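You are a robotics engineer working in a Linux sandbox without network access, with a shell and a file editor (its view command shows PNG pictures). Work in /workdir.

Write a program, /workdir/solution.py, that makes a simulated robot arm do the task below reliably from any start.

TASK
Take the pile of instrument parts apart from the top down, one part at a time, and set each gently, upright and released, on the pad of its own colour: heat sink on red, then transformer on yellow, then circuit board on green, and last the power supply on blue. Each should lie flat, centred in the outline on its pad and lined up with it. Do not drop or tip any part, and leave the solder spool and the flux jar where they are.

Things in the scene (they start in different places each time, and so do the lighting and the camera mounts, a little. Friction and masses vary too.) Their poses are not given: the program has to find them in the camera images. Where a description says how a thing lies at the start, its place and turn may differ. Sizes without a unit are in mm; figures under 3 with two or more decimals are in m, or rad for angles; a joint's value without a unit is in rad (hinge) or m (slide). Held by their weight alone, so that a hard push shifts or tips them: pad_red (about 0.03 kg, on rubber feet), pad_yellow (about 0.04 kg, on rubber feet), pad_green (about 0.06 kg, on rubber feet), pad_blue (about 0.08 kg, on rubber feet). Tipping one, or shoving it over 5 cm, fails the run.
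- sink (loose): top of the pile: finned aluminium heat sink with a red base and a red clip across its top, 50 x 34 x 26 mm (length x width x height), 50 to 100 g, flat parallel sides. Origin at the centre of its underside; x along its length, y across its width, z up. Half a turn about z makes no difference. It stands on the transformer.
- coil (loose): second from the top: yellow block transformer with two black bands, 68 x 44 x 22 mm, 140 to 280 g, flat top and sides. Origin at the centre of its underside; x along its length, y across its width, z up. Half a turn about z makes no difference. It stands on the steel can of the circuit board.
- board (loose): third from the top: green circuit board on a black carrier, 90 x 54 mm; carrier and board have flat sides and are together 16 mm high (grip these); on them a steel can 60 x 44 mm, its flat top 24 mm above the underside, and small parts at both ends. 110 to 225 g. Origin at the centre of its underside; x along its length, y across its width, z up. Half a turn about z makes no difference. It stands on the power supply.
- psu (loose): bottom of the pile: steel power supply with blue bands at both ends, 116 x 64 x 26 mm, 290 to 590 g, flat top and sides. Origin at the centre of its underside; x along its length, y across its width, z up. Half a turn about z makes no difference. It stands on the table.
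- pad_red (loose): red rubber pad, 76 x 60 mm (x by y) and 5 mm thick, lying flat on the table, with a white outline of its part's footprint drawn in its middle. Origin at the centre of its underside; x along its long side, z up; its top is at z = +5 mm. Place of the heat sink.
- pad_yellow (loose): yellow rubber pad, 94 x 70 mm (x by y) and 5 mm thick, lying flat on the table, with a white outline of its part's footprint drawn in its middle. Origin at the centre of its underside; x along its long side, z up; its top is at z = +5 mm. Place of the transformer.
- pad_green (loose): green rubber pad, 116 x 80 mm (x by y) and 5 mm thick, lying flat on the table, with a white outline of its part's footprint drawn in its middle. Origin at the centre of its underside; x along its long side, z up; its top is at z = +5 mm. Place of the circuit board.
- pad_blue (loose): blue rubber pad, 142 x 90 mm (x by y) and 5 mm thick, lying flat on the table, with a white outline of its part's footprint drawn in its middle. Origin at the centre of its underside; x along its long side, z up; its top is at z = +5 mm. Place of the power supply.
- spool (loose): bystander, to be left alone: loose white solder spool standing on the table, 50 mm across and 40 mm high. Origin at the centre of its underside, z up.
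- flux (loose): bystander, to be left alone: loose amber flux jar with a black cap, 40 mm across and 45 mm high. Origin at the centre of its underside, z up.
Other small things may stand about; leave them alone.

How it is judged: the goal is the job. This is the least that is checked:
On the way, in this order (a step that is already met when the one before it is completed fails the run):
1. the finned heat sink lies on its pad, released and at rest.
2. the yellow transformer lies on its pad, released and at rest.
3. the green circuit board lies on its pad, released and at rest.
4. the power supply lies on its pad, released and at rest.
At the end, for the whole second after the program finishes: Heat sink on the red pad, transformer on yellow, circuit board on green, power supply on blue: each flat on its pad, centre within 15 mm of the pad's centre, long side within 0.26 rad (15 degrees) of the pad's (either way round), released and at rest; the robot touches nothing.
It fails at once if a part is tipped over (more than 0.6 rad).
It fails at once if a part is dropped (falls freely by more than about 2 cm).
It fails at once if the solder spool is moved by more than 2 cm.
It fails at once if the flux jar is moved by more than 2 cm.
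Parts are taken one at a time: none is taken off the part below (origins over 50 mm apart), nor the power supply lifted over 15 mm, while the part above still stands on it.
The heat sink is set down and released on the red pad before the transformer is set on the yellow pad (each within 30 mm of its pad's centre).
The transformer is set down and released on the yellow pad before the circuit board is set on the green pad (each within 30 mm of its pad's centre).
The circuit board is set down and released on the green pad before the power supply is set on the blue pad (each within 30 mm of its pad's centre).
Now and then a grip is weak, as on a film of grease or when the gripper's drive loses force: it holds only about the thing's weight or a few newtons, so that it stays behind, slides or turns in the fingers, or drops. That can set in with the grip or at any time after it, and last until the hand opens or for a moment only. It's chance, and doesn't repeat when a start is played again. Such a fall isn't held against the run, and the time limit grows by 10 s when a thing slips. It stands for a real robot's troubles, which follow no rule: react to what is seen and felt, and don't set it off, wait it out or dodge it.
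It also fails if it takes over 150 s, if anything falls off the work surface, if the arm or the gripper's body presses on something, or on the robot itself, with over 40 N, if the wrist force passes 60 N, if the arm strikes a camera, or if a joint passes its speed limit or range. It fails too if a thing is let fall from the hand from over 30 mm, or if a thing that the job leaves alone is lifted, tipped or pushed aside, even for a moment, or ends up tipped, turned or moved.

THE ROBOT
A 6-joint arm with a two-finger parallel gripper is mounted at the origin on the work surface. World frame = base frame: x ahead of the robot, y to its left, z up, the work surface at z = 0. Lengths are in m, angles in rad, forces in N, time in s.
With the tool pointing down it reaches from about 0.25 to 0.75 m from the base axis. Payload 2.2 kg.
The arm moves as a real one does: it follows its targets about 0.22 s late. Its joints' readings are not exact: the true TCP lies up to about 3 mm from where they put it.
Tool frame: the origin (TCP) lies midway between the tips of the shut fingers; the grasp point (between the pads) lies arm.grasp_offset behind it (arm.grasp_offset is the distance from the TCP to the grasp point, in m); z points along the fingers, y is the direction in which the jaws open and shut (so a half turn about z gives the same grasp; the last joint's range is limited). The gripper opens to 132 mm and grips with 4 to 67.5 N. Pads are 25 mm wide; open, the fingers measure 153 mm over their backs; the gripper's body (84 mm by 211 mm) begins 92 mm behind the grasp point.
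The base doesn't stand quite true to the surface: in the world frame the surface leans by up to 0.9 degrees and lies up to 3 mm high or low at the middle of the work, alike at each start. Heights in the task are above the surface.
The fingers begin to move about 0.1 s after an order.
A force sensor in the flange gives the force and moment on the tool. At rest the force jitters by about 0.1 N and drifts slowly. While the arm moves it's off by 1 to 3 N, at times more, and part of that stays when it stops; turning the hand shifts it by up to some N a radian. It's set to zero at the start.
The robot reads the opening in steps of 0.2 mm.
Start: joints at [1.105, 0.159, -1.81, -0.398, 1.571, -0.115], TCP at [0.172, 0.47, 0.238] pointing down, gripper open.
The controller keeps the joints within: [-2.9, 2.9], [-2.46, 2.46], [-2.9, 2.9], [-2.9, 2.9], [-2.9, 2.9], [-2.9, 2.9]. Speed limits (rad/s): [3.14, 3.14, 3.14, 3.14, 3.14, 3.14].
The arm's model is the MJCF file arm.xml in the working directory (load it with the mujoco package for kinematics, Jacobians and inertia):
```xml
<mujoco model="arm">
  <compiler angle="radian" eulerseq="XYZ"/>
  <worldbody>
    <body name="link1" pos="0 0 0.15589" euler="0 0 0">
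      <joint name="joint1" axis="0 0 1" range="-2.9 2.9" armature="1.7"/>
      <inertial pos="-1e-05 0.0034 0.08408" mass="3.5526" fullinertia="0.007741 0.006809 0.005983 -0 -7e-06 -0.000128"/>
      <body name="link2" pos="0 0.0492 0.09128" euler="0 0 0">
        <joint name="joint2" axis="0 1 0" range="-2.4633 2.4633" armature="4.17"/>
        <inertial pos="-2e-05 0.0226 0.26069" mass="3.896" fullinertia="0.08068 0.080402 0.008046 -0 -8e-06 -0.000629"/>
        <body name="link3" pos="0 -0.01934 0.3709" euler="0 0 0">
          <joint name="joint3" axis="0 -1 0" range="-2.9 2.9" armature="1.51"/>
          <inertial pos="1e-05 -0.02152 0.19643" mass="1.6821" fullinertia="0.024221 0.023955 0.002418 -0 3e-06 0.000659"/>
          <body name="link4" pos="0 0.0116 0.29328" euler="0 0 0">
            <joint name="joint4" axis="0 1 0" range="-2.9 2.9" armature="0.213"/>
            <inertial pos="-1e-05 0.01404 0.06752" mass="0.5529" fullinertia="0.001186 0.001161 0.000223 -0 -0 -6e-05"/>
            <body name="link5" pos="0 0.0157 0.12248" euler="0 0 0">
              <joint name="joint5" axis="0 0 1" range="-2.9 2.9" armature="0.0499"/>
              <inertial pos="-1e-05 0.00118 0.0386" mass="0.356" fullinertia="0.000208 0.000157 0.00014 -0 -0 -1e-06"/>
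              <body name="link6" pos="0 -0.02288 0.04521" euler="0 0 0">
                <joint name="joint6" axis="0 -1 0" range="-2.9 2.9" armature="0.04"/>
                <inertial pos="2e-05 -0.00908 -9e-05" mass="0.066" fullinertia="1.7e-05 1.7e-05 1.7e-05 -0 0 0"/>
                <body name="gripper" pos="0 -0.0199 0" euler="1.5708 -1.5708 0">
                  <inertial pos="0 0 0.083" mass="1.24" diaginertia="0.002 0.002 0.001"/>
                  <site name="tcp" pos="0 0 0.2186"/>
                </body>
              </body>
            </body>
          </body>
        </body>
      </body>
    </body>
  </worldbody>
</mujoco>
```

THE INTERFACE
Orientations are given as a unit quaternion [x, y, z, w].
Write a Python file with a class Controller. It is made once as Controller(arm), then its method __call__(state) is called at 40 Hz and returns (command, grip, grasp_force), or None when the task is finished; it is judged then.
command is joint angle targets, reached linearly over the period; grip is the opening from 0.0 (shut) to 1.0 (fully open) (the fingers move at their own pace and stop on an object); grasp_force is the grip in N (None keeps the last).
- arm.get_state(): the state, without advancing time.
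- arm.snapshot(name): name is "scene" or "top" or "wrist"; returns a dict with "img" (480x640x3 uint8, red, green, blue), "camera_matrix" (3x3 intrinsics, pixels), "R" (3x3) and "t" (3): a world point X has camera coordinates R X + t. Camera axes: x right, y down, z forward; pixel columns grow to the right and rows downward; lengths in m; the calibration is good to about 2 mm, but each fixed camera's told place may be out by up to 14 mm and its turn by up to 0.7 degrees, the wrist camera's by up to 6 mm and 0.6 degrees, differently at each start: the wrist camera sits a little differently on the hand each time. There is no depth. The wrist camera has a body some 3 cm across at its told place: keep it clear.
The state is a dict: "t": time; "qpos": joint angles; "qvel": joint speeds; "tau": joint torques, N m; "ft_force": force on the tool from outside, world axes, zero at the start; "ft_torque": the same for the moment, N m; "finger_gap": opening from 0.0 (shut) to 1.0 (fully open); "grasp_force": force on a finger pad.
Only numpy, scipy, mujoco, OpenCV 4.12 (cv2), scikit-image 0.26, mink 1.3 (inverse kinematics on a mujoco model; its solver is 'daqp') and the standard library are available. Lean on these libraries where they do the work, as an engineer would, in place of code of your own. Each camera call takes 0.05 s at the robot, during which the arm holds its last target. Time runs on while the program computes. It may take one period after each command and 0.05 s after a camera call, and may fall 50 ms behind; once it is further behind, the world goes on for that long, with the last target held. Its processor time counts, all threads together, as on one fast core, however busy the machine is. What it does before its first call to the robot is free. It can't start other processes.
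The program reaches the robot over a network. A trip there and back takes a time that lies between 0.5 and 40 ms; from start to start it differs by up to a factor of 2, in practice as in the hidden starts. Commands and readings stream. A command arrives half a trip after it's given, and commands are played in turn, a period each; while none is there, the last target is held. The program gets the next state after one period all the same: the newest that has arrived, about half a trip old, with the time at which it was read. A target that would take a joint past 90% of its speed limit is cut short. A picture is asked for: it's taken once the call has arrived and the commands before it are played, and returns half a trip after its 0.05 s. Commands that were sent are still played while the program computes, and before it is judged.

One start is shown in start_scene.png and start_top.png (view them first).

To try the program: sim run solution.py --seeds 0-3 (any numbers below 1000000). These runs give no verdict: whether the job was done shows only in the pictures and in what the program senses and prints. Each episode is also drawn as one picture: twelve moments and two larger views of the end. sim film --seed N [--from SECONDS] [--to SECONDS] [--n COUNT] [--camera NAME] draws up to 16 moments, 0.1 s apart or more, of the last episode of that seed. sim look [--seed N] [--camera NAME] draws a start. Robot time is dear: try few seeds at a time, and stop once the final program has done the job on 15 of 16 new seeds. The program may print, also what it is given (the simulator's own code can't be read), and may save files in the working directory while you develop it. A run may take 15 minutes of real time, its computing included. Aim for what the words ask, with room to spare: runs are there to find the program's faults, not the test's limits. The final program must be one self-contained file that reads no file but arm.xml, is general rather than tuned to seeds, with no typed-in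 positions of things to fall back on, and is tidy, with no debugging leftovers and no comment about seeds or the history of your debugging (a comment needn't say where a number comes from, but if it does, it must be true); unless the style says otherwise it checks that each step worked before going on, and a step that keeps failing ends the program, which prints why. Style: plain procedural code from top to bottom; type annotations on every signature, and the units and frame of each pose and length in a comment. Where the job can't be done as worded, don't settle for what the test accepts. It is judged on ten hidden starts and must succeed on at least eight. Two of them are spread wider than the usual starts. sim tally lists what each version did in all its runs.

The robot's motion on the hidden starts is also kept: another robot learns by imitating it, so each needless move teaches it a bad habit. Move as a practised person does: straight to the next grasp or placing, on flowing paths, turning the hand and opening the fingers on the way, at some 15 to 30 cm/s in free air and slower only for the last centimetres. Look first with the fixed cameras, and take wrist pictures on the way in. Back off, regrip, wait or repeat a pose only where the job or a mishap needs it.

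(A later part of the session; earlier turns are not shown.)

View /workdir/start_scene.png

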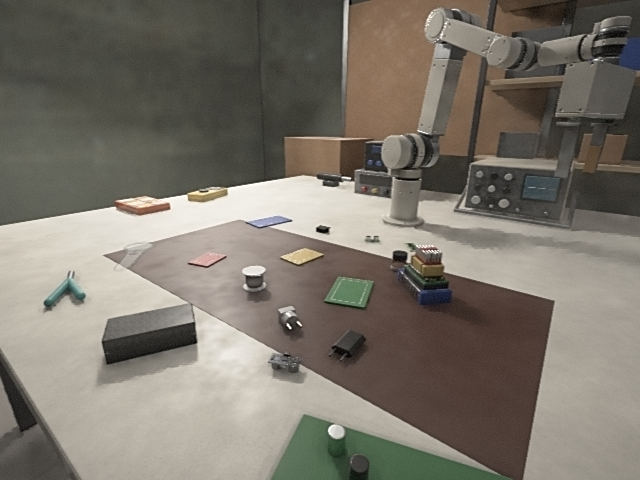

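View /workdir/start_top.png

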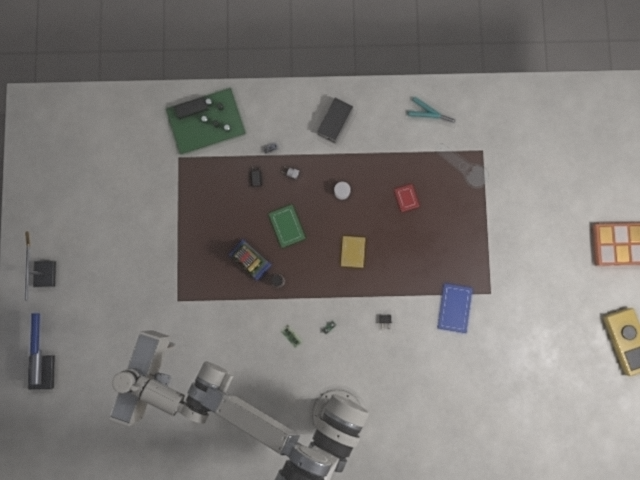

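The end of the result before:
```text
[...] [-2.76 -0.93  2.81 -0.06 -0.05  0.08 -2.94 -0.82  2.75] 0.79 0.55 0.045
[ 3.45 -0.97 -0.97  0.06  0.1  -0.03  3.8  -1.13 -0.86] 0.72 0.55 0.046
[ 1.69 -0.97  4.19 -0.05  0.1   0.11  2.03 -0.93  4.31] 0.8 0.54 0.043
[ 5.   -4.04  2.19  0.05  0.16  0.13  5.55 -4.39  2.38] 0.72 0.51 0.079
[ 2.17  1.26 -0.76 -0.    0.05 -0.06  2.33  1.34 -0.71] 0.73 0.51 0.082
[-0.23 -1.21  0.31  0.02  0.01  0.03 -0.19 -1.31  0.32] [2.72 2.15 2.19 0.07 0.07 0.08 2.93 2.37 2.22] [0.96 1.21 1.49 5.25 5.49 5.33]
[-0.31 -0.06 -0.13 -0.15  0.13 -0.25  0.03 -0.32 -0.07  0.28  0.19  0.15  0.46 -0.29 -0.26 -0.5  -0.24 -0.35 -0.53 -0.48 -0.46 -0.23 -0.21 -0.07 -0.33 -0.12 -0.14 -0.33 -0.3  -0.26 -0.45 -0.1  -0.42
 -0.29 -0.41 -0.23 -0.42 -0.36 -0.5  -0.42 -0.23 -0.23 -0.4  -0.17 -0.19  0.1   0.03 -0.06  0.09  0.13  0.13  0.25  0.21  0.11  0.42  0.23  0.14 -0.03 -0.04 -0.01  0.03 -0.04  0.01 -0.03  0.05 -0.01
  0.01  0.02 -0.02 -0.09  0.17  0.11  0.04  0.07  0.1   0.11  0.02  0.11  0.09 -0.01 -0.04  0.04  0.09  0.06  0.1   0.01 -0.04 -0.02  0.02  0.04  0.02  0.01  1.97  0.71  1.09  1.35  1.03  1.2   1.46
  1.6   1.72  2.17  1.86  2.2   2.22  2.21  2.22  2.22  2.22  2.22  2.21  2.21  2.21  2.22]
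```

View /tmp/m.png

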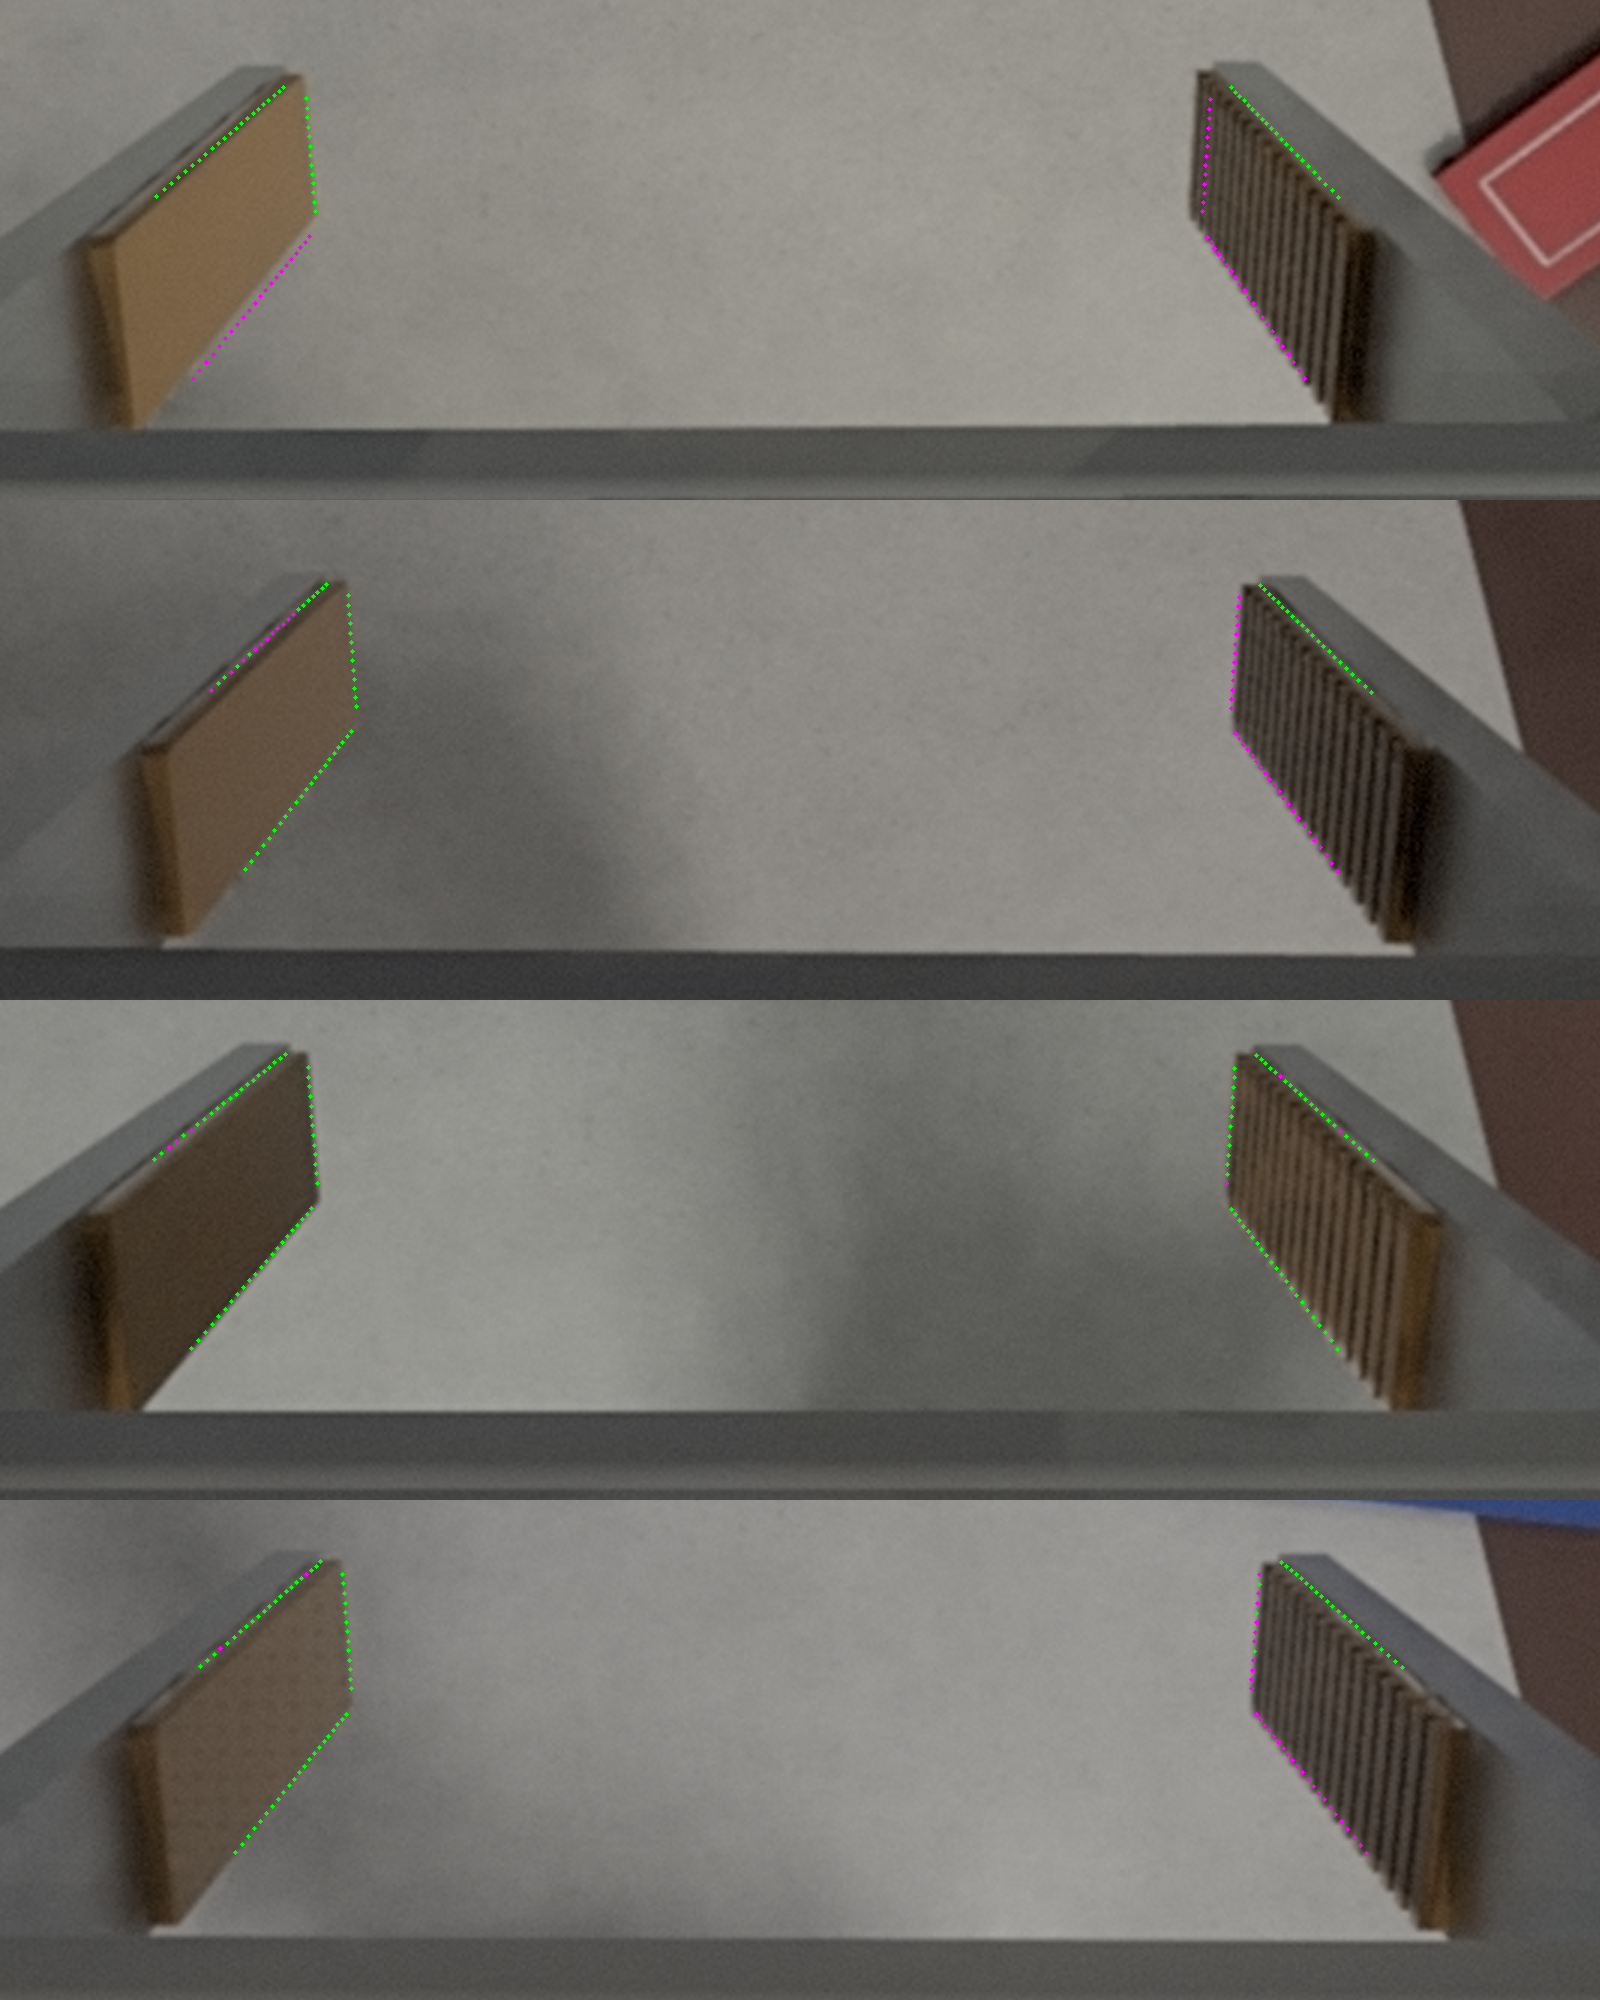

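```bash
cd /workdir; sed -i 's/    return -0.5\*g/    return -b/' dev/vis.py; python - <<'E'
s=open('dev/t_f.py').read()
a=s.index('def fingers');b=s.index('E=fingers')
s=s[:a]+'''def fingers(zt=-4,hw=11.5,hg=66.0):
    E=[]
    for s in (1,-1):
        E+=[edge((-hw+2,s*hg,zt),(hw-2,s*hg,zt),(0,0,-1),DARK,spacing=0.7),edge((-hw,s*hg,zt-2),(-hw,s*hg,zt-50),(1,0,0),DARK,spacing=1.5)]
    return np.vstack(E)
'''+s[b:]
s=s.replace("s=scores(v,Ec,G,.001)","s=scores(v,Ec,G,.0015,40)").replace("(0,0,-1),DARK","(0,s,0),DARK").replace("[.006]*3)","[.006]*3,strong=5)").replace("ims=[","ims=[w['img'].astype('f4')]+[")
open('dev/t_f.py','w').write(s)
E
python dev/t_f.py
cat > dev/t_ba.py <<'E'
import sys; sys.path.insert(0,'dev')
from vis import *
import pickle,glob,mujoco,time
from scipy.optimize import least_squares
np.set_printoptions(precision=2,suppress=True,linewidth=200)
d=pickle.load(open('dev/data/hover_1bcba6.pkl','rb'))
pads={'r':(RED,76,60,.549,-.281),'y':(YELLOW,94,70,.503,.429),'g':(GREEN,116,80,.340,-.266),'b':(BLUE,142,90,.502,.24)}
obs=[]
for p in d['pics']:
    if p['name']=='scene' or p['tag']=='over': continue
    C=np.eye(4);C[:3,:3]=p['R'];C[:3,3]=p['t']; v=View(p['img'].astype('f4'),p['camera_matrix'],C,None)
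    for k,(cue,L,W,x,y) in pads.items():
        E=outline(L/2,W/2,5,cue,drop=0); g=make_pose((x,y,0))
        if (C@g)[2,3]<0.1: continue
        uv=project(v.lens,C@g,np.zeros((1,3)))[0]
        if not(0<uv[0]<640 and 0<uv[1]<380): continue
        G=g@grid((.04,.004),(.04,.004),(0,1),(0,1),(0,1),(.5,.08)); s=scores(v,E,G,.003)
        q,i=fit(v,E,G[s.argmax()],G[s.argmax()],[.01,.01,.01 if p['name']=='wrist' else 1e-4,1e-4,1e-4,.1],reaches=(8,4,2) if p['name']=='wrist' else (2,2))
        print(p['name'],p['tag'],k,q[:3,3]*1000,np.degrees(yaw_of(q)).round(2),s.max().round(2),round(i['support'],2),round(i['vis'],2),np.std(i['res'][i['good']]).round(2))
E
python dev/t_ba.py | sort -k3,3 -s
```

```text
[-2.13 -4.29  0.09  0.26 -0.06 -0.18 -2.37 -4.99  0.  ] 0.95 0.95 0.018
[-3.38 -4.21  3.93  0.23 -0.02 -0.07 -3.44 -4.93  3.89] 0.99 0.97 0.012
[-4.41  0.88  2.98 -0.22 -0.07  0.24 -4.63  1.37  2.9 ] 0.78 0.93 0.013
[ 1.81 -1.29 -3.06  0.15  0.02 -0.08  1.89 -1.69 -3.04] 0.99 0.92 0.024
[-0.15  2.1  -1.73 -0.17  0.01  0.17 -0.09  2.47 -1.71] 0.93 0.99 0.07
[-2.68  0.39  0.01  0.05  0.01  0.   -2.64  0.21  0.02] 0.94 0.99 0.061
[ 0.45 -6.   -2.86  0.14 -0.07  0.06  0.21 -6.57 -2.95] 1.0 0.96 0.078
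[-3.04 -1.76 -1.99 -0.06 -0.11  0.13 -3.42 -1.71 -2.12] 1.0 0.98 0.079
[ 3.15 -1.75 -3.16 -0.15  0.06  0.31  3.38 -1.6  -3.08] 1.0 0.97 0.042
[-3.58 -0.22 -3.04 -0.13 -0.05  0.23 -3.76 -0.07 -3.1 ] 0.97 0.99 0.049
[-1.19 -3.73  0.95 -0.02  0.03  0.29 -1.08 -4.02  0.99] 0.99 0.96 0.053
[ 0.03 -0.79 -1.47  0.03 -0.06 -0.04 -0.19 -0.85 -1.55] 0.89 0.92 0.049
[ 1.64 -0.52 -0.67 -0.12  0.02  0.13  1.73 -0.25 -0.64] 1.0 0.98 0.049
[-2.08  0.17  2.98  0.05  0.02 -0.08 -2.02  0.08  3.01] 0.99 0.95 0.054
[-1.55 -0.33 -3.86 -0.15 -0.09  0.2  -1.85 -0.06 -3.96] 1.0 0.97 0.068
[ 4.18 -4.88  2.51  0.24  0.14 -0.07  4.66 -5.64  2.67] 0.99 0.97 0.043
[-2.52 -4.09  0.39  0.32  0.01 -0.16 -2.5  -5.01  0.38] 1.0 1.0 0.04
[-4.46 -2.32 -0.47 -0.   -0.08  0.15 -4.72 -2.49 -0.56] 0.94 1.0 0.036
[ 0.27  2.72  2.86 -0.15  0.06  0.08  0.48  3.16  2.94] 1.0 0.99 0.04
[ 2.54 -3.06  2.94 -0.01  0.14  0.2   3.02 -3.25  3.11] 1.0 0.99 0.039
[-3.09 -0.2  -1.7   0.16 -0.1  -0.26 -3.44 -0.42 -1.83] 0.95 0.92 0.041
[-3.1  -0.76  3.41  0.17  0.03 -0.11 -2.99 -1.23  3.44] 1.0 1.0 0.037
[ 2.98  2.92  0.05 -0.41  0.04  0.37  3.12  3.9   0.1 ] 0.84 0.99 0.039
[ 0.24 -1.84 -1.78 -0.04  0.03  0.27  0.35 -2.01 -1.75] 1.0 0.96 0.041
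[ 5.   -1.03  1.32 -0.09  0.15  0.27  5.53 -1.03  1.5 ] 0.99 0.97 0.039
[-3.55 -2.8   0.46 -0.06 -0.06  0.16 -3.77 -2.79  0.39] 1.0 0.98 0.037
[-3.46  0.35  5.02  0.17 -0.01 -0.18 -3.5  -0.03  5.01] 0.87 0.98 0.04
[ 0.66  1.22  3.5   0.02  0.09 -0.04  0.98  1.19  3.61] 0.94 0.98 0.038
[-1.35 -2.01  4.72 -0.04  0.06  0.18 -1.14 -2.09  4.79] 1.0 1.0 0.041
[-2.96 -0.07 -0.66 -0.13 -0.05  0.22 -3.15  0.1  -0.72] 1.0 1.0 0.041
[ 1.85  1.57  0.67  0.03  0.03 -0.11  1.93  1.61  0.7 ] 1.0 0.97 0.033
[-1.19 -4.45  5.32  0.22  0.02 -0.09 -1.13 -5.1   5.33] 1.0 0.97 0.034
[ 2.7  -0.91 -3.65 -0.13 -0.04  0.16  2.56 -0.65 -3.7 ] 1.0 0.97 0.035
[-0.76 -2.88  0.56  0.09  0.05 -0.02 -0.58 -3.17  0.62] 1.0 0.98 0.043
[ 3.98 -0.86 -0.5  -0.12  0.11  0.25  4.38 -0.75 -0.36] 1.0 0.99 0.048
[-0.87 -4.37 -2.94  0.01 -0.11  0.12 -1.24 -4.54 -3.07] 0.91 0.99 0.039
[-2.96 -1.    2.67 -0.1  -0.02  0.19 -3.03 -0.88  2.65] 0.97 0.99 0.037
[ 3.67 -1.24  0.24  0.14  0.13 -0.09  4.12 -1.61  0.39] 0.79 0.94 0.043
[ 1.99 -1.4   4.62 -0.17  0.03  0.2   2.11 -1.07  4.66] 0.98 0.98 0.046
[ 4.92 -4.11  2.44  0.04  0.18  0.18  5.54 -4.46  2.65] 0.97 0.98 0.055
[ 2.22  1.12 -0.17  0.04  0.06 -0.07  2.44  1.06 -0.1 ] 0.7 0.82 0.052
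[-0.25 -1.36  0.51  0.    0.01  0.08 -0.2  -1.46  0.53] [2.75 2.14 2.58 0.15 0.07 0.16 2.95 2.44 2.62] [0.92 1.16 0.76 4.55 5.44 4.12]
[ 0.01 -0.    0.03  0.04  0.07  0.02 -0.01 -0.02 -0.04 -0.01 -0.   -0.03 -0.02 -0.   -0.01 -0.02 -0.01 -0.01 -0.05 -0.03 -0.04 -0.06 -0.08 -0.08 -0.05 -0.03 -0.06 -0.24  0.44 -0.29  0.27  0.18 -0.35
  0.66 -0.19 -0.29  0.56 -0.39  0.2   0.35 -0.46  0.97 -0.11 -0.44  0.91 -0.39  0.01  0.49 -0.52  0.94 -0.08 -0.46  1.02 -0.44  0.01  0.76 -0.61  0.53  0.13 -0.   -0.02 -0.03 -0.   -0.04 -0.03 -0.04
 -0.05 -0.03 -0.01 -0.02 -0.03 -0.06 -0.01 -0.03  0.01 -0.03  0.01  0.02 -0.04  0.01 -0.02 -0.02 -0.04 -0.04 -0.06 -0.01  0.13  0.14  0.12  0.14  0.09  0.15  0.15  0.1   0.06  0.08  0.07 -0.03  0.02
  0.03 -0.01  0.04  0.04  0.04  0.   -0.01 -0.02 -0.01 -0.03  0.01  0.01 -0.08 -0.04 -0.05 -0.12 -0.03 -0.05 -0.08]
top start b [499.78 237.47   0.  ] -4.59 0.85 0.52 1.0 0.29
wrist moving b [506.82 216.29  11.06] -5.2 0.95 0.96 0.9 0.28
wrist moving b [515.61 221.32   6.81] -5.25 1.0 1.0 1.0 0.4
wrist pady b [514.33 224.79   5.62] -5.31 0.69 0.94 0.6 0.31
wrist moving b [515.23 218.42   6.61] -5.24 1.0 0.99 1.0 0.58
wrist padb b [515.3  221.19   6.77] -5.19 1.0 0.99 1.0 0.42
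top start g [ 341.34 -266.05    0.  ] 1.88 0.63 0.96 1.0 0.29
wrist pile160turn g [ 356.4  -285.11    0.57] 1.49 0.58 1.0 0.48 0.2
wrist moving g [ 349.17 -285.81   -0.06] 1.37 0.72 1.0 0.66 0.21
wrist padg g [ 349.93 -286.82   -1.61] 1.39 0.99 1.0 1.0 0.22
top start r [ 552.   -278.51    0.  ] -11.15 0.73 1.0 1.0 0.21
wrist moving r [ 558.15 -302.13    2.35] -13.08 0.5 0.49 1.0 0.24
wrist pile200 r [ 559.11 -301.95    2.12] -12.72 0.69 0.68 1.0 0.21
wrist pile135 r [ 559.5  -301.41    2.6 ] -13.0 0.85 0.75 1.0 0.24
wrist pile160turn r [ 567.89 -299.37    1.66] -12.83 0.69 1.0 0.6 0.15
wrist moving r [ 564.06 -299.38    1.32] -12.8 1.0 1.0 1.0 0.19
wrist padr r [ 562.83 -300.17    1.13] -12.78 0.99 1.0 1.0 0.21
top start y [502.36 428.88   0.  ] -3.53 0.62 0.99 1.0 0.27
wrist moving y [517.53 406.98   6.64] -2.91 0.99 0.78 1.0 0.35
wrist pady y [516.04 409.42   5.38] -2.98 1.0 1.0 1.0 0.19
wrist padb y [517.15 407.31   5.99] -2.94 1.0 0.75 1.0 0.3
```

```bash
cd /workdir; cat > dev/t_ba.py <<'E'
import sys; sys.path.insert(0,'dev')
from vis import *
import pickle,glob,mujoco,time
from scipy.optimize import least_squares
np.set_printoptions(precision=2,suppress=True,linewidth=200)
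d=pickle.load(open('dev/data/hover_1bcba6.pkl','rb'))
m=mujoco.MjModel.from_xml_path('arm.xml');dd=mujoco.MjData(m);dd.qpos[:]=d['pics'][2]['s0']['qpos'];mujoco.mj_kinematics(m,dd)
T=np.eye(4);T[:3,:3]=dd.site_xmat[0].reshape(3,3);T[:3,3]=dd.site_xpos[0]
w=d['pics'][2];C=np.eye(4);C[:3,:3]=w['R'];C[:3,3]=w['t']; M=C@T; K=w['camera_matrix']
pads={'r':(RED,76,60,.562,-.30),'y':(YELLOW,94,70,.516,.409),'g':(GREEN,116,80,.350,-.286),'b':(BLUE,142,90,.515,.22)}
for drop in (0,2,4):
  obs=[];init={}
  for p in d['pics']:
    if p['name']!='wrist': continue
    C=np.eye(4);C[:3,:3]=p['R'];C[:3,3]=p['t']; v=View(p['img'].astype('f4'),p['camera_matrix'],C,None)
    for j,(k,(cue,L,W,x,y)) in enumerate(pads.items()):
        E=outline(L/2,W/2,5,cue,drop=drop,corner=3); g=make_pose((x,y,0))
        uv=project(v.lens,C@g,np.zeros((1,3)))[0]
        if not(0<uv[0]<640 and 0<uv[1]<380): continue
        G=g@grid((.02,.004),(.02,.004),(0,1),(0,1),(0,1),(.3,.08)); s=scores(v,E,G,.003)
        q,i=fit(v,E,G[s.argmax()],G[s.argmax()],[.01,.01,.01,1e-2,1e-2,.1],reaches=(8,4,2,2))
        if i['support']<.9: continue
        k=i['good']; obs.append((j,C,silhouette(E,C@q)[k],(i['uv']+i['off'][:,None]*i['nrm'])[k],i['nrm'][k],p['tag'])); init[j]=np.r_[q[:3,3]*1000,yaw_of(q)*100]
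  def res(x,dist,pr=False):
    D=make_pose(x[:3]/1000,np.radians(x[3:6])); r=[]
    for j,C,P,uv,n,tag in obs:
        a=x[10+4*j:14+4*j]; O=make_pose(a[:3]/1000,(np.radians(x[6]),np.radians(x[7]),0))@make_pose((0,0,0),(0,0,a[3]/100))
        u=project(K,M@D@np.linalg.inv(M)@C@O,P); xy=(u-K[:2,2])/K[0,0]
        u=K[:2,2]+K[0,0]*xy*(1+dist*x[9]/100+dist*x[8]/100*(xy**2).sum(1,keepdims=True))
        r.append(((u-uv)*n).sum(1))
        if pr: print('  ',j,tag,np.sqrt(np.mean(r[-1]**2)).round(2),end=';')
    return np.concatenate(r+[x[:3]/5,x[3:6]/.4,x[8:10]/5])
  for dist in (0,1):
    s=least_squares(res,np.r_[np.zeros(10),np.concatenate([init[j] for j in range(4)])],args=(dist,))
    print('drop',drop,'dist',dist,'rms',np.sqrt(np.mean(s.fun**2)).round(3),s.x[:10],s.x[12::4]); res(s.x,dist,True); print()
E
python dev/t_ba.py
```

```text
drop 0 dist 0 rms 1.142 [-0.34 -5.02  1.4   0.16 -1.17  0.29  0.11 -0.85  0.    0.  ] [ 4.42  4.14 -0.35  4.4 ]
   3 moving 1.53;   3 moving 1.25;   0 pile160turn 0.53;   0 moving 0.29;   0 padr 0.31;   1 moving 0.98;   3 moving 1.01;   1 pady 0.76;   3 pady 2.26;   2 moving 0.3;   2 padg 0.25;   3 moving 1.61;   1 padb 1.0;   3 padb 1.13;
drop 0 dist 1 rms 1.066 [-0.02 -4.13  2.35  0.41 -1.71  0.32 -0.59 -0.8   2.76  1.41] [ 0.12 -2.71 -5.81 -0.98]
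   3 moving 1.0;   3 moving 1.11;   0 pile160turn 0.33;   0 moving 0.27;   0 padr 0.29;   1 moving 0.74;   3 moving 1.25;   1 pady 1.14;   3 pady 1.83;   2 moving 0.57;   2 padg 0.41;   3 moving 1.4;   1 padb 0.68;   3 padb 1.42;
drop 2 dist 0 rms 0.914 [ 0.1  -5.63  0.36 -0.01 -1.16  0.27  0.27 -0.95  0.   -0.  ] [ 2.64  3.61 -0.78  3.91]
   3 moving 1.12;   3 moving 1.04;   0 pile160turn 0.38;   0 moving 0.27;   0 padr 0.27;   1 moving 0.68;   3 moving 0.9;   1 pady 0.6;   3 pady 1.79;   2 moving 0.31;   2 padg 0.25;   3 moving 1.33;   1 padb 0.65;   3 padb 1.0;
drop 2 dist 1 rms 0.879 [ 0.36 -5.09  0.93  0.14 -1.48  0.29 -0.23 -0.91  1.67  0.75] [ 0.36 -0.18 -3.73  0.99]
   3 moving 0.82;   3 moving 0.94;   0 pile160turn 0.31;   0 moving 0.25;   0 padr 0.25;   1 moving 0.54;   3 moving 1.05;   1 pady 0.83;   3 pady 1.53;   2 moving 0.61;   2 padg 0.28;   3 moving 1.22;   1 padb 0.47;   3 padb 1.17;
drop 4 dist 0 rms 0.711 [ 0.63 -6.29 -0.17 -0.2  -1.17  0.25  0.21 -1.07  0.    0.  ] [ 1.31  3.77 -0.7   3.96]
   3 moving 0.71;   3 moving 0.87;   0 pile160turn 0.33;   0 moving 0.26;   0 padr 0.23;   1 moving 0.33;   3 moving 0.77;   1 pady 0.38;   3 pady 1.26;   2 moving 0.72;   2 padg 0.39;   3 moving 1.05;   1 padb 0.33;   3 padb 0.85;
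drop 4 dist 1 rms 0.707 [ 0.6  -6.11  0.11 -0.14 -1.3   0.25  0.08 -1.12  0.42  0.56] [-0.25  1.68 -2.53  2.16]
   3 moving 0.63;   3 moving 0.86;   0 pile160turn 0.33;   0 moving 0.26;   0 padr 0.23;   1 moving 0.32;   3 moving 0.81;   1 pady 0.45;   3 pady 1.19;   2 moving 0.79;   2 padg 0.37;   3 moving 1.02;   1 padb 0.31;   3 padb 0.9;
```

```bash
cd /workdir; cat > dev/v3.py <<'E'
import pickle,cv2,numpy as np
d=pickle.load(open('dev/data/hover_1bcba6.pkl','rb'))
W=[p for p in d['pics'] if p['name']=='wrist']
def cr(i,x,y,w=200,h=250): return cv2.resize(W[i]['img'][y:y+h,x:x+w,::-1],None,fx=3,fy=3,interpolation=cv2.INTER_CUBIC)
cv2.imwrite('/tmp/m.png',np.vstack([np.hstack([cr(10,440,80),cr(9,0,100),cr(14,230,80)]),np.hstack([cr(1,440,20),cr(11,440,150),cr(6,440,60)])]))
E
python dev/v3.py; sed -i 's/for drop in (0,2,4)/for drop in (3,5)/; s/r\[-1\]\*\*2)).round(2),end=.;.)/r[-1]**2)).round(2),[r[-1][n@q>.7].mean().round(1) for q in ([1,0],[-1,0],[0,1],[0,-1]) if (n@q>.7).any()])/' dev/t_ba.py; python dev/t_ba.py | sed 's/np.float64//g' | tail -32
```

View /tmp/m.png

```text
drop 5 dist 0 rms 0.645 [ 0.82 -6.63 -0.59 -0.28 -1.16  0.24  0.15 -1.11  0.   -0.  ] [ 0.56  3.69 -0.76  3.82]
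   3 moving 0.55 [(-0.1), (0.3), (0.7), (0.5)]
   3 moving 0.8 [(0.2), (2.0), (0.7)]
   0 pile160turn 0.37 [(-0.4), (-0.1), (0.2)]
   0 moving 0.26 [(0.3), (-0.3), (-0.1), (-0.1)]
   0 padr 0.22 [(0.0), (0.2), (-0.0), (-0.3)]
   1 moving 0.23 [(-0.1), (0.2), (0.1), (-0.0)]
   3 moving 0.72 [(1.0), (0.6), (0.7), (0.0)]
   1 pady 0.29 [(0.4), (0.2), (-0.1), (0.1)]
   3 pady 1.0 [(1.3), (-0.1), (0.4)]
   2 moving 0.95 [(-0.8), (-1.0), (-1.0)]
   2 padg 0.49 [(0.2), (-0.6), (-0.4), (-0.4)]
   3 moving 0.9 [(-0.1), (1.4), (0.5), (1.0)]
   1 padb 0.29 [(-0.0), (-0.1), (0.3), (0.2)]
   3 padb 0.78 [(1.0), (0.9), (0.5), (0.4)]

drop 5 dist 1 rms 0.644 [ 0.59 -6.62 -0.43 -0.26 -1.21  0.24  0.24 -1.24 -0.2   0.61] [-1.08  1.98 -2.5   2.14]
   3 moving 0.54 [(-0.0), (0.3), (0.7), (0.5)]
   3 moving 0.84 [(0.2), (2.0), (0.8)]
   0 pile160turn 0.36 [(-0.4), (0.1), (0.2)]
   0 moving 0.28 [(0.3), (-0.3), (-0.1), (-0.1)]
   0 padr 0.22 [(0.0), (0.1), (-0.1), (-0.3)]
   1 moving 0.24 [(-0.2), (0.2), (0.1), (-0.0)]
   3 moving 0.7 [(0.9), (0.6), (0.6), (0.0)]
   1 pady 0.29 [(0.4), (0.2), (-0.1), (0.1)]
   3 pady 1.01 [(1.3), (-0.0), (0.5)]
   2 moving 0.91 [(-0.8), (-1.0), (-0.9)]
   2 padg 0.48 [(0.1), (-0.6), (-0.4), (-0.4)]
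   3 moving 0.92 [(-0.1), (1.4), (0.5), (1.0)]
   1 padb 0.3 [(0.0), (-0.1), (0.3), (0.2)]
   3 padb 0.78 [(1.0), (0.9), (0.5), (0.4)]
```

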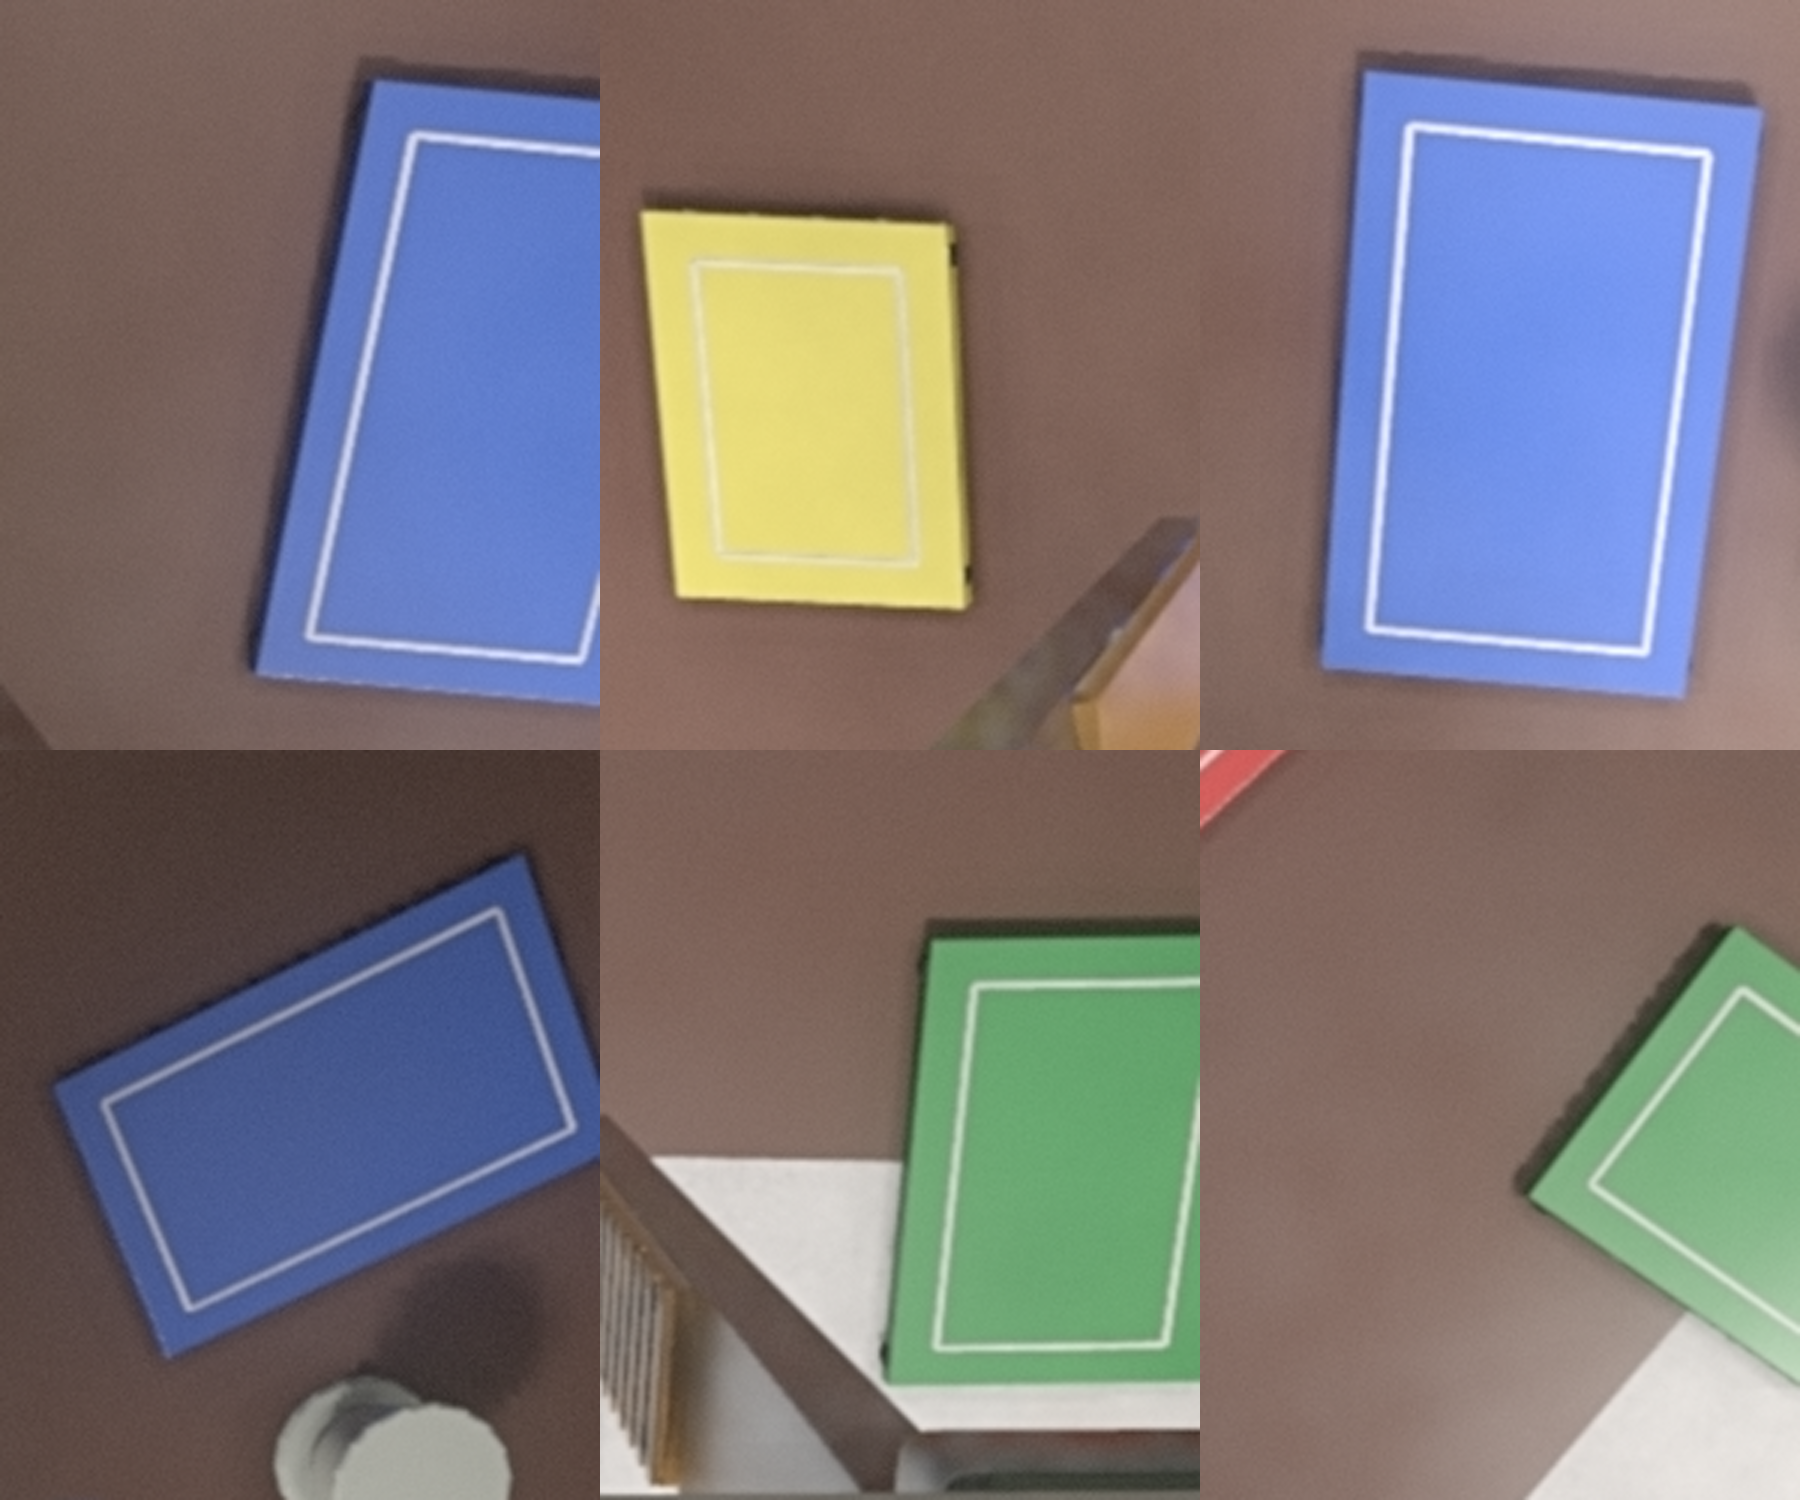

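```bash
cd /workdir; python - <<'E'
s=open('dev/hover.py').read()
s=s.replace("mink.SO3.from_matrix(rot(p[3]))","mink.SO3.from_matrix(rot(p[3]))@mink.SO3.exp(np.array([p[4],p[5],0]))").replace("np.arctan2(R[1,0],R[0,0])]","np.arctan2(R[1,0],R[0,0]),0,0]")
a=s.index("    def run(self)");b=s.index("        tag=hashlib")
s=s[:a]+'''    def touch(self,x,y,T):
        yield from self.move([x,y,0.09,0,0,0],T)
        yield from self.move([x,y,0.014,0,0,0],0.8,10)
        f0=np.mean([l[0]['ft_force'][2] for l in self.log[-5:]])
        while self.s['ft_force'][2]-f0<2.5 and self.p[2]>-0.015:
            self.p=self.p-[0,0,0.01/40,0,0,0]; self.q=ik(self.p,self.q); yield self.q,self.g,20
        print('touch',fk(self.s['qpos'])[:3].round(4),self.p[2].round(4),self.s['t'])
        yield from self.move([x,y,0.09,0,0,0],0.8)
    def run(self):
        top=self.snap('top','start'); self.snap('scene','start'); self.snap('wrist','start')
        for i,p in enumerate([(.50,.30,.33,.6,0,0),(.50,.22,.07,0,0,0),(.49,.22,.12,0,.35,0),(.49,.22,.12,0,-.35,.2),(.50,.24,.13,-1.5,0,-.3),(.52,.2,.13,1.9,0,0)]):
            self.g=1-i/5
            yield from self.move(p,1.9 if i in(4,5) else 1.3,26,(40,)); self.snap('wrist','cal%d'%i)
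        for x,y,T in [(.36,.40,1.5),(.64,.34,1.2),(.38,.02,1.5),(.45,-.43,1.6),(.66,-.26,1.1)]:
            yield from self.touch(x,y,T)
'''+s[b:].replace('hover_','cal_')
open('dev/cal.py','w').write(s)
E
sim run dev/cal.py --seeds 1
cat > dev/v4.py <<'E'
import pickle,sys,numpy as np
sys.path.insert(0,'dev'); from cal import fk
d=pickle.load(open('dev/data/cal_1bcba6.pkl','rb')); L=d['log']
np.set_printoptions(precision=2,suppress=True,linewidth=200)
z=np.array([l[1][2] for l in L]); k=[i for i in range(1,len(z)-1) if z[i]<z[i-1] and z[i]<=z[i+1] and z[i]<0.0135]
for i0 in (k[0],k[3]):
  for i in range(i0-30,i0+16): print(round(L[i][0]['t'],3),(z[i]*1000).round(2),fk(L[i][0]['qpos'])[:3]*1000,L[i][0]['ft_force'])
  print()
E
python dev/v4.py
```

```text
seed 1: ran (40.32 s, 0.06 s of it while the program computed)
  peaks (forces smoothed over 0.04 s; joint_speed as a share of its limit): {'wrist_N': 38.82, 'joint_speed': 0.89}
  printed:
    touch [ 3.600e-01  4.001e-01 -4.000e-04] -0.0028 18.15
    touch [0.6401 0.34   0.0007] -0.0018 22.775
    touch [ 0.38    0.02   -0.0022] -0.0045 27.975
    touch [ 0.45   -0.43   -0.0034] -0.0058 33.4
    touch [ 0.66   -0.26   -0.0018] -0.004 38.15
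seed 1 drawn, picture: /workdir/pics/film_7_1.png
1 run
17.375 4.75 [359.97 400.05   7.25] [-6.99 -0.37 -0.43]
17.4 4.5 [359.96 400.06   6.99] [-6.86 -0.44  0.06]
17.425 4.25 [359.96 400.05   6.74] [-7.03 -0.31 -0.29]
17.45 4.0 [359.96 400.04   6.49] [-6.99  0.22  0.64]
17.475 3.75 [359.96 400.05   6.24] [-6.8   0.07  0.34]
17.5 3.5 [359.96 400.05   5.99] [-6.67 -0.03 -0.1 ]
17.525 3.25 [359.96 400.05   5.74] [-6.56 -0.24  0.41]
17.55 3.0 [359.96 400.04   5.49] [-6.9   0.03 -0.11]
17.575 2.75 [359.96 400.04   5.24] [-7.23 -0.04  0.06]
17.6 2.5 [359.96 400.04   4.99] [-6.87 -0.12  0.49]
17.625 2.25 [359.96 400.05   4.74] [-7.3   0.14  0.33]
17.65 2.0 [359.96 400.05   4.49] [-7.24 -0.34  0.03]
17.675 1.75 [359.97 400.05   4.24] [-7.38 -0.2   0.15]
17.7 1.5 [359.96 400.04   3.98] [-6.73  0.47 -0.22]
17.725 1.25 [359.96 400.04   3.73] [-6.91  0.78  0.19]
17.75 1.0 [359.96 400.04   3.49] [-6.76 -0.02  0.55]
17.775 0.75 [359.96 400.05   3.24] [-7.15  0.13  0.27]
17.8 0.5 [359.95 400.04   2.98] [-7.33  0.21  0.21]
17.825 0.25 [359.96 400.04   2.74] [-6.88  0.33  0.18]
17.85 -0.0 [359.96 400.05   2.49] [-6.47  0.25  0.52]
17.875 -0.25 [359.96 400.05   2.24] [-6.82 -0.24  0.41]
17.9 -0.5 [359.96 400.04   1.99] [-6.68  0.28  0.12]
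17.925 -0.75 [359.95 400.04   1.73] [-6.94  0.01  0.33]
17.95 -1.0 [359.96 400.04   1.48] [-7.11  0.12  0.18]
17.975 -1.25 [359.95 400.04   1.24] [-7.15 -0.09  0.35]
18.0 -1.5 [359.96 400.04   0.99] [-7.08  0.08  0.53]
18.025 -1.75 [359.95 400.04   0.73] [-6.91  0.06  0.1 ]
18.05 -2.0 [359.96 400.04   0.49] [-6.88  0.13  0.32]
18.075 -2.25 [359.96 400.04   0.23] [-6.75  0.37  0.75]
18.1 -2.5 [359.96 400.04  -0.02] [-6.47 -0.11  0.27]
18.125 -2.75 [359.95 400.04  -0.27] [-6.81 -0.36  0.44]
18.15 -2.72 [359.98 400.06  -0.43] [-11.51  -4.62   9.76]
18.175 -2.54 [359.98 400.07  -0.46] [-15.59  -9.06  17.91]
18.2 -2.09 [359.98 400.06  -0.47] [-15.75  -9.03  18.84]
18.225 -1.26 [359.99 400.07  -0.47] [-16.88  -9.93  20.68]
18.25 0.01 [359.99 400.07  -0.48] [-17.9  -11.57  23.8 ]
18.275 1.77 [359.99 400.07  -0.48] [-18.84 -12.38  25.36]
18.3 4.05 [359.99 400.07  -0.48] [-18.88 -12.01  25.12]
18.325 6.85 [359.99 400.07  -0.48] [-18.69 -11.78  24.97]
18.35 10.16 [359.99 400.07  -0.49] [-18.26 -11.86  24.8 ]
18.375 13.95 [359.99 400.07  -0.48] [-18.5  -11.89  25.16]
18.4 18.17 [359.99 400.07  -0.48] [-18.23 -11.77  24.57]
18.425 22.78 [359.98 400.06  -0.46] [-16.25  -9.25  19.14]
18.45 27.7 [359.92 400.01  -0.37] [-6.16  1.31  0.99]
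18.475 32.87 [359.44 399.57  -0.22] [-7.22 -0.67 -0.15]
18.5 38.2 [358.89 399.08   0.35] [-7.58 -0.01 -0.16]

32.625 1.75 [ 450.   -430.01    4.24] [-7.26 -0.16  0.29]
32.65 1.5 [ 450.   -430.01    3.99] [-6.95 -0.41  0.14]
32.675 1.25 [ 449.99 -430.01    3.73] [-7.31 -0.15  0.23]
32.7 1.0 [ 449.99 -430.01    3.49] [-7.33 -0.18  0.69]
32.725 0.75 [ 449.99 -430.01    3.23] [-7.15 -0.23  0.7 ]
32.75 0.5 [ 449.99 -430.01    2.99] [-7.58 -0.56  0.74]
32.775 0.25 [ 450.   -430.01    2.74] [-7.64  0.29  0.37]
32.8 -0.0 [ 449.99 -430.01    2.48] [-7.17  0.2   0.56]
32.825 -0.25 [ 450.   -430.      2.23] [-6.83 -0.2   0.31]
32.85 -0.5 [ 450.   -430.      1.99] [-7.03 -0.27  0.56]
32.875 -0.75 [ 450.   -430.      1.74] [-7.31 -0.    0.98]
32.9 -1.0 [ 450.   -430.      1.49] [-6.87  0.22  0.44]
32.925 -1.25 [ 450.   -430.      1.23] [-6.67 -0.24  0.76]
32.95 -1.5 [ 449.99 -430.      0.98] [-7.33  0.11  0.97]
32.975 -1.75 [ 450.   -430.01    0.74] [-7.32 -0.04  0.84]
33.0 -2.0 [ 450.   -430.01    0.49] [-7.51 -0.11  0.9 ]
33.025 -2.25 [ 450.   -430.01    0.24] [-7.18  0.07  0.52]
33.05 -2.5 [ 449.99 -430.01   -0.02] [-7.1  -0.18  0.87]
33.075 -2.75 [ 450.   -430.01   -0.26] [-7.43 -0.24  0.33]
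33.1 -3.0 [ 450.   -430.     -0.51] [-7.49 -0.13  0.24]
33.125 -3.25 [ 450.   -430.01   -0.77] [-7.55 -0.15  0.2 ]
33.15 -3.5 [ 450.   -430.     -1.02] [-7.36 -0.07  0.54]
33.175 -3.75 [ 450.   -430.     -1.27] [-7.18 -0.18  0.6 ]
33.2 -4.0 [ 450.   -430.     -1.52] [-6.98 -0.47  0.65]
33.225 -4.25 [ 450.   -430.     -1.77] [-7.25 -0.39  0.99]
33.25 -4.5 [ 449.99 -430.01   -2.01] [-7.   -0.38  0.93]
33.275 -4.75 [ 450.   -430.     -2.27] [-6.98 -0.33  0.45]
33.3 -5.0 [ 450.   -430.     -2.52] [-6.69 -0.1   0.78]
33.325 -5.25 [ 449.99 -430.01   -2.76] [-6.87 -0.33  0.93]
33.35 -5.5 [ 450.   -430.     -3.02] [-7.24 -0.18  0.17]
33.375 -5.75 [ 450.   -430.     -3.27] [-7.47 -0.5   0.05]
33.4 -5.72 [ 450.01 -430.02   -3.39] [-11.49   3.89   7.41]
33.425 -5.54 [ 450.03 -430.03   -3.41] [-13.85   6.54  13.07]
33.45 -5.07 [ 450.03 -430.04   -3.42] [-14.24   7.48  15.37]
33.475 -4.21 [ 450.02 -430.04   -3.42] [-15.     7.47  15.33]
33.5 -2.9 [ 450.02 -430.04   -3.42] [-15.03   7.9   15.34]
33.525 -1.08 [ 450.03 -430.04   -3.42] [-15.5    8.61  15.54]
33.55 1.27 [ 450.03 -430.03   -3.42] [-15.29   8.6   15.84]
33.575 4.16 [ 450.03 -430.04   -3.42] [-15.27   7.78  15.89]
33.6 7.58 [ 450.03 -430.04   -3.41] [-15.41   7.95  15.66]
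33.625 11.49 [ 450.03 -430.04   -3.42] [-15.34   8.    15.8 ]
33.65 15.85 [ 450.03 -430.04   -3.41] [-15.46   8.15  15.84]
33.675 20.6 [ 450.03 -430.04   -3.42] [-15.19   8.13  15.73]
33.7 25.68 [ 450.01 -430.02   -3.37] [-9.76  2.73  5.85]
33.725 31.02 [ 449.76 -429.76   -3.24] [-7.52  0.12 -0.52]
33.75 36.53 [ 449.42 -429.33   -2.72] [-6.74 -0.19 -1.26]
```

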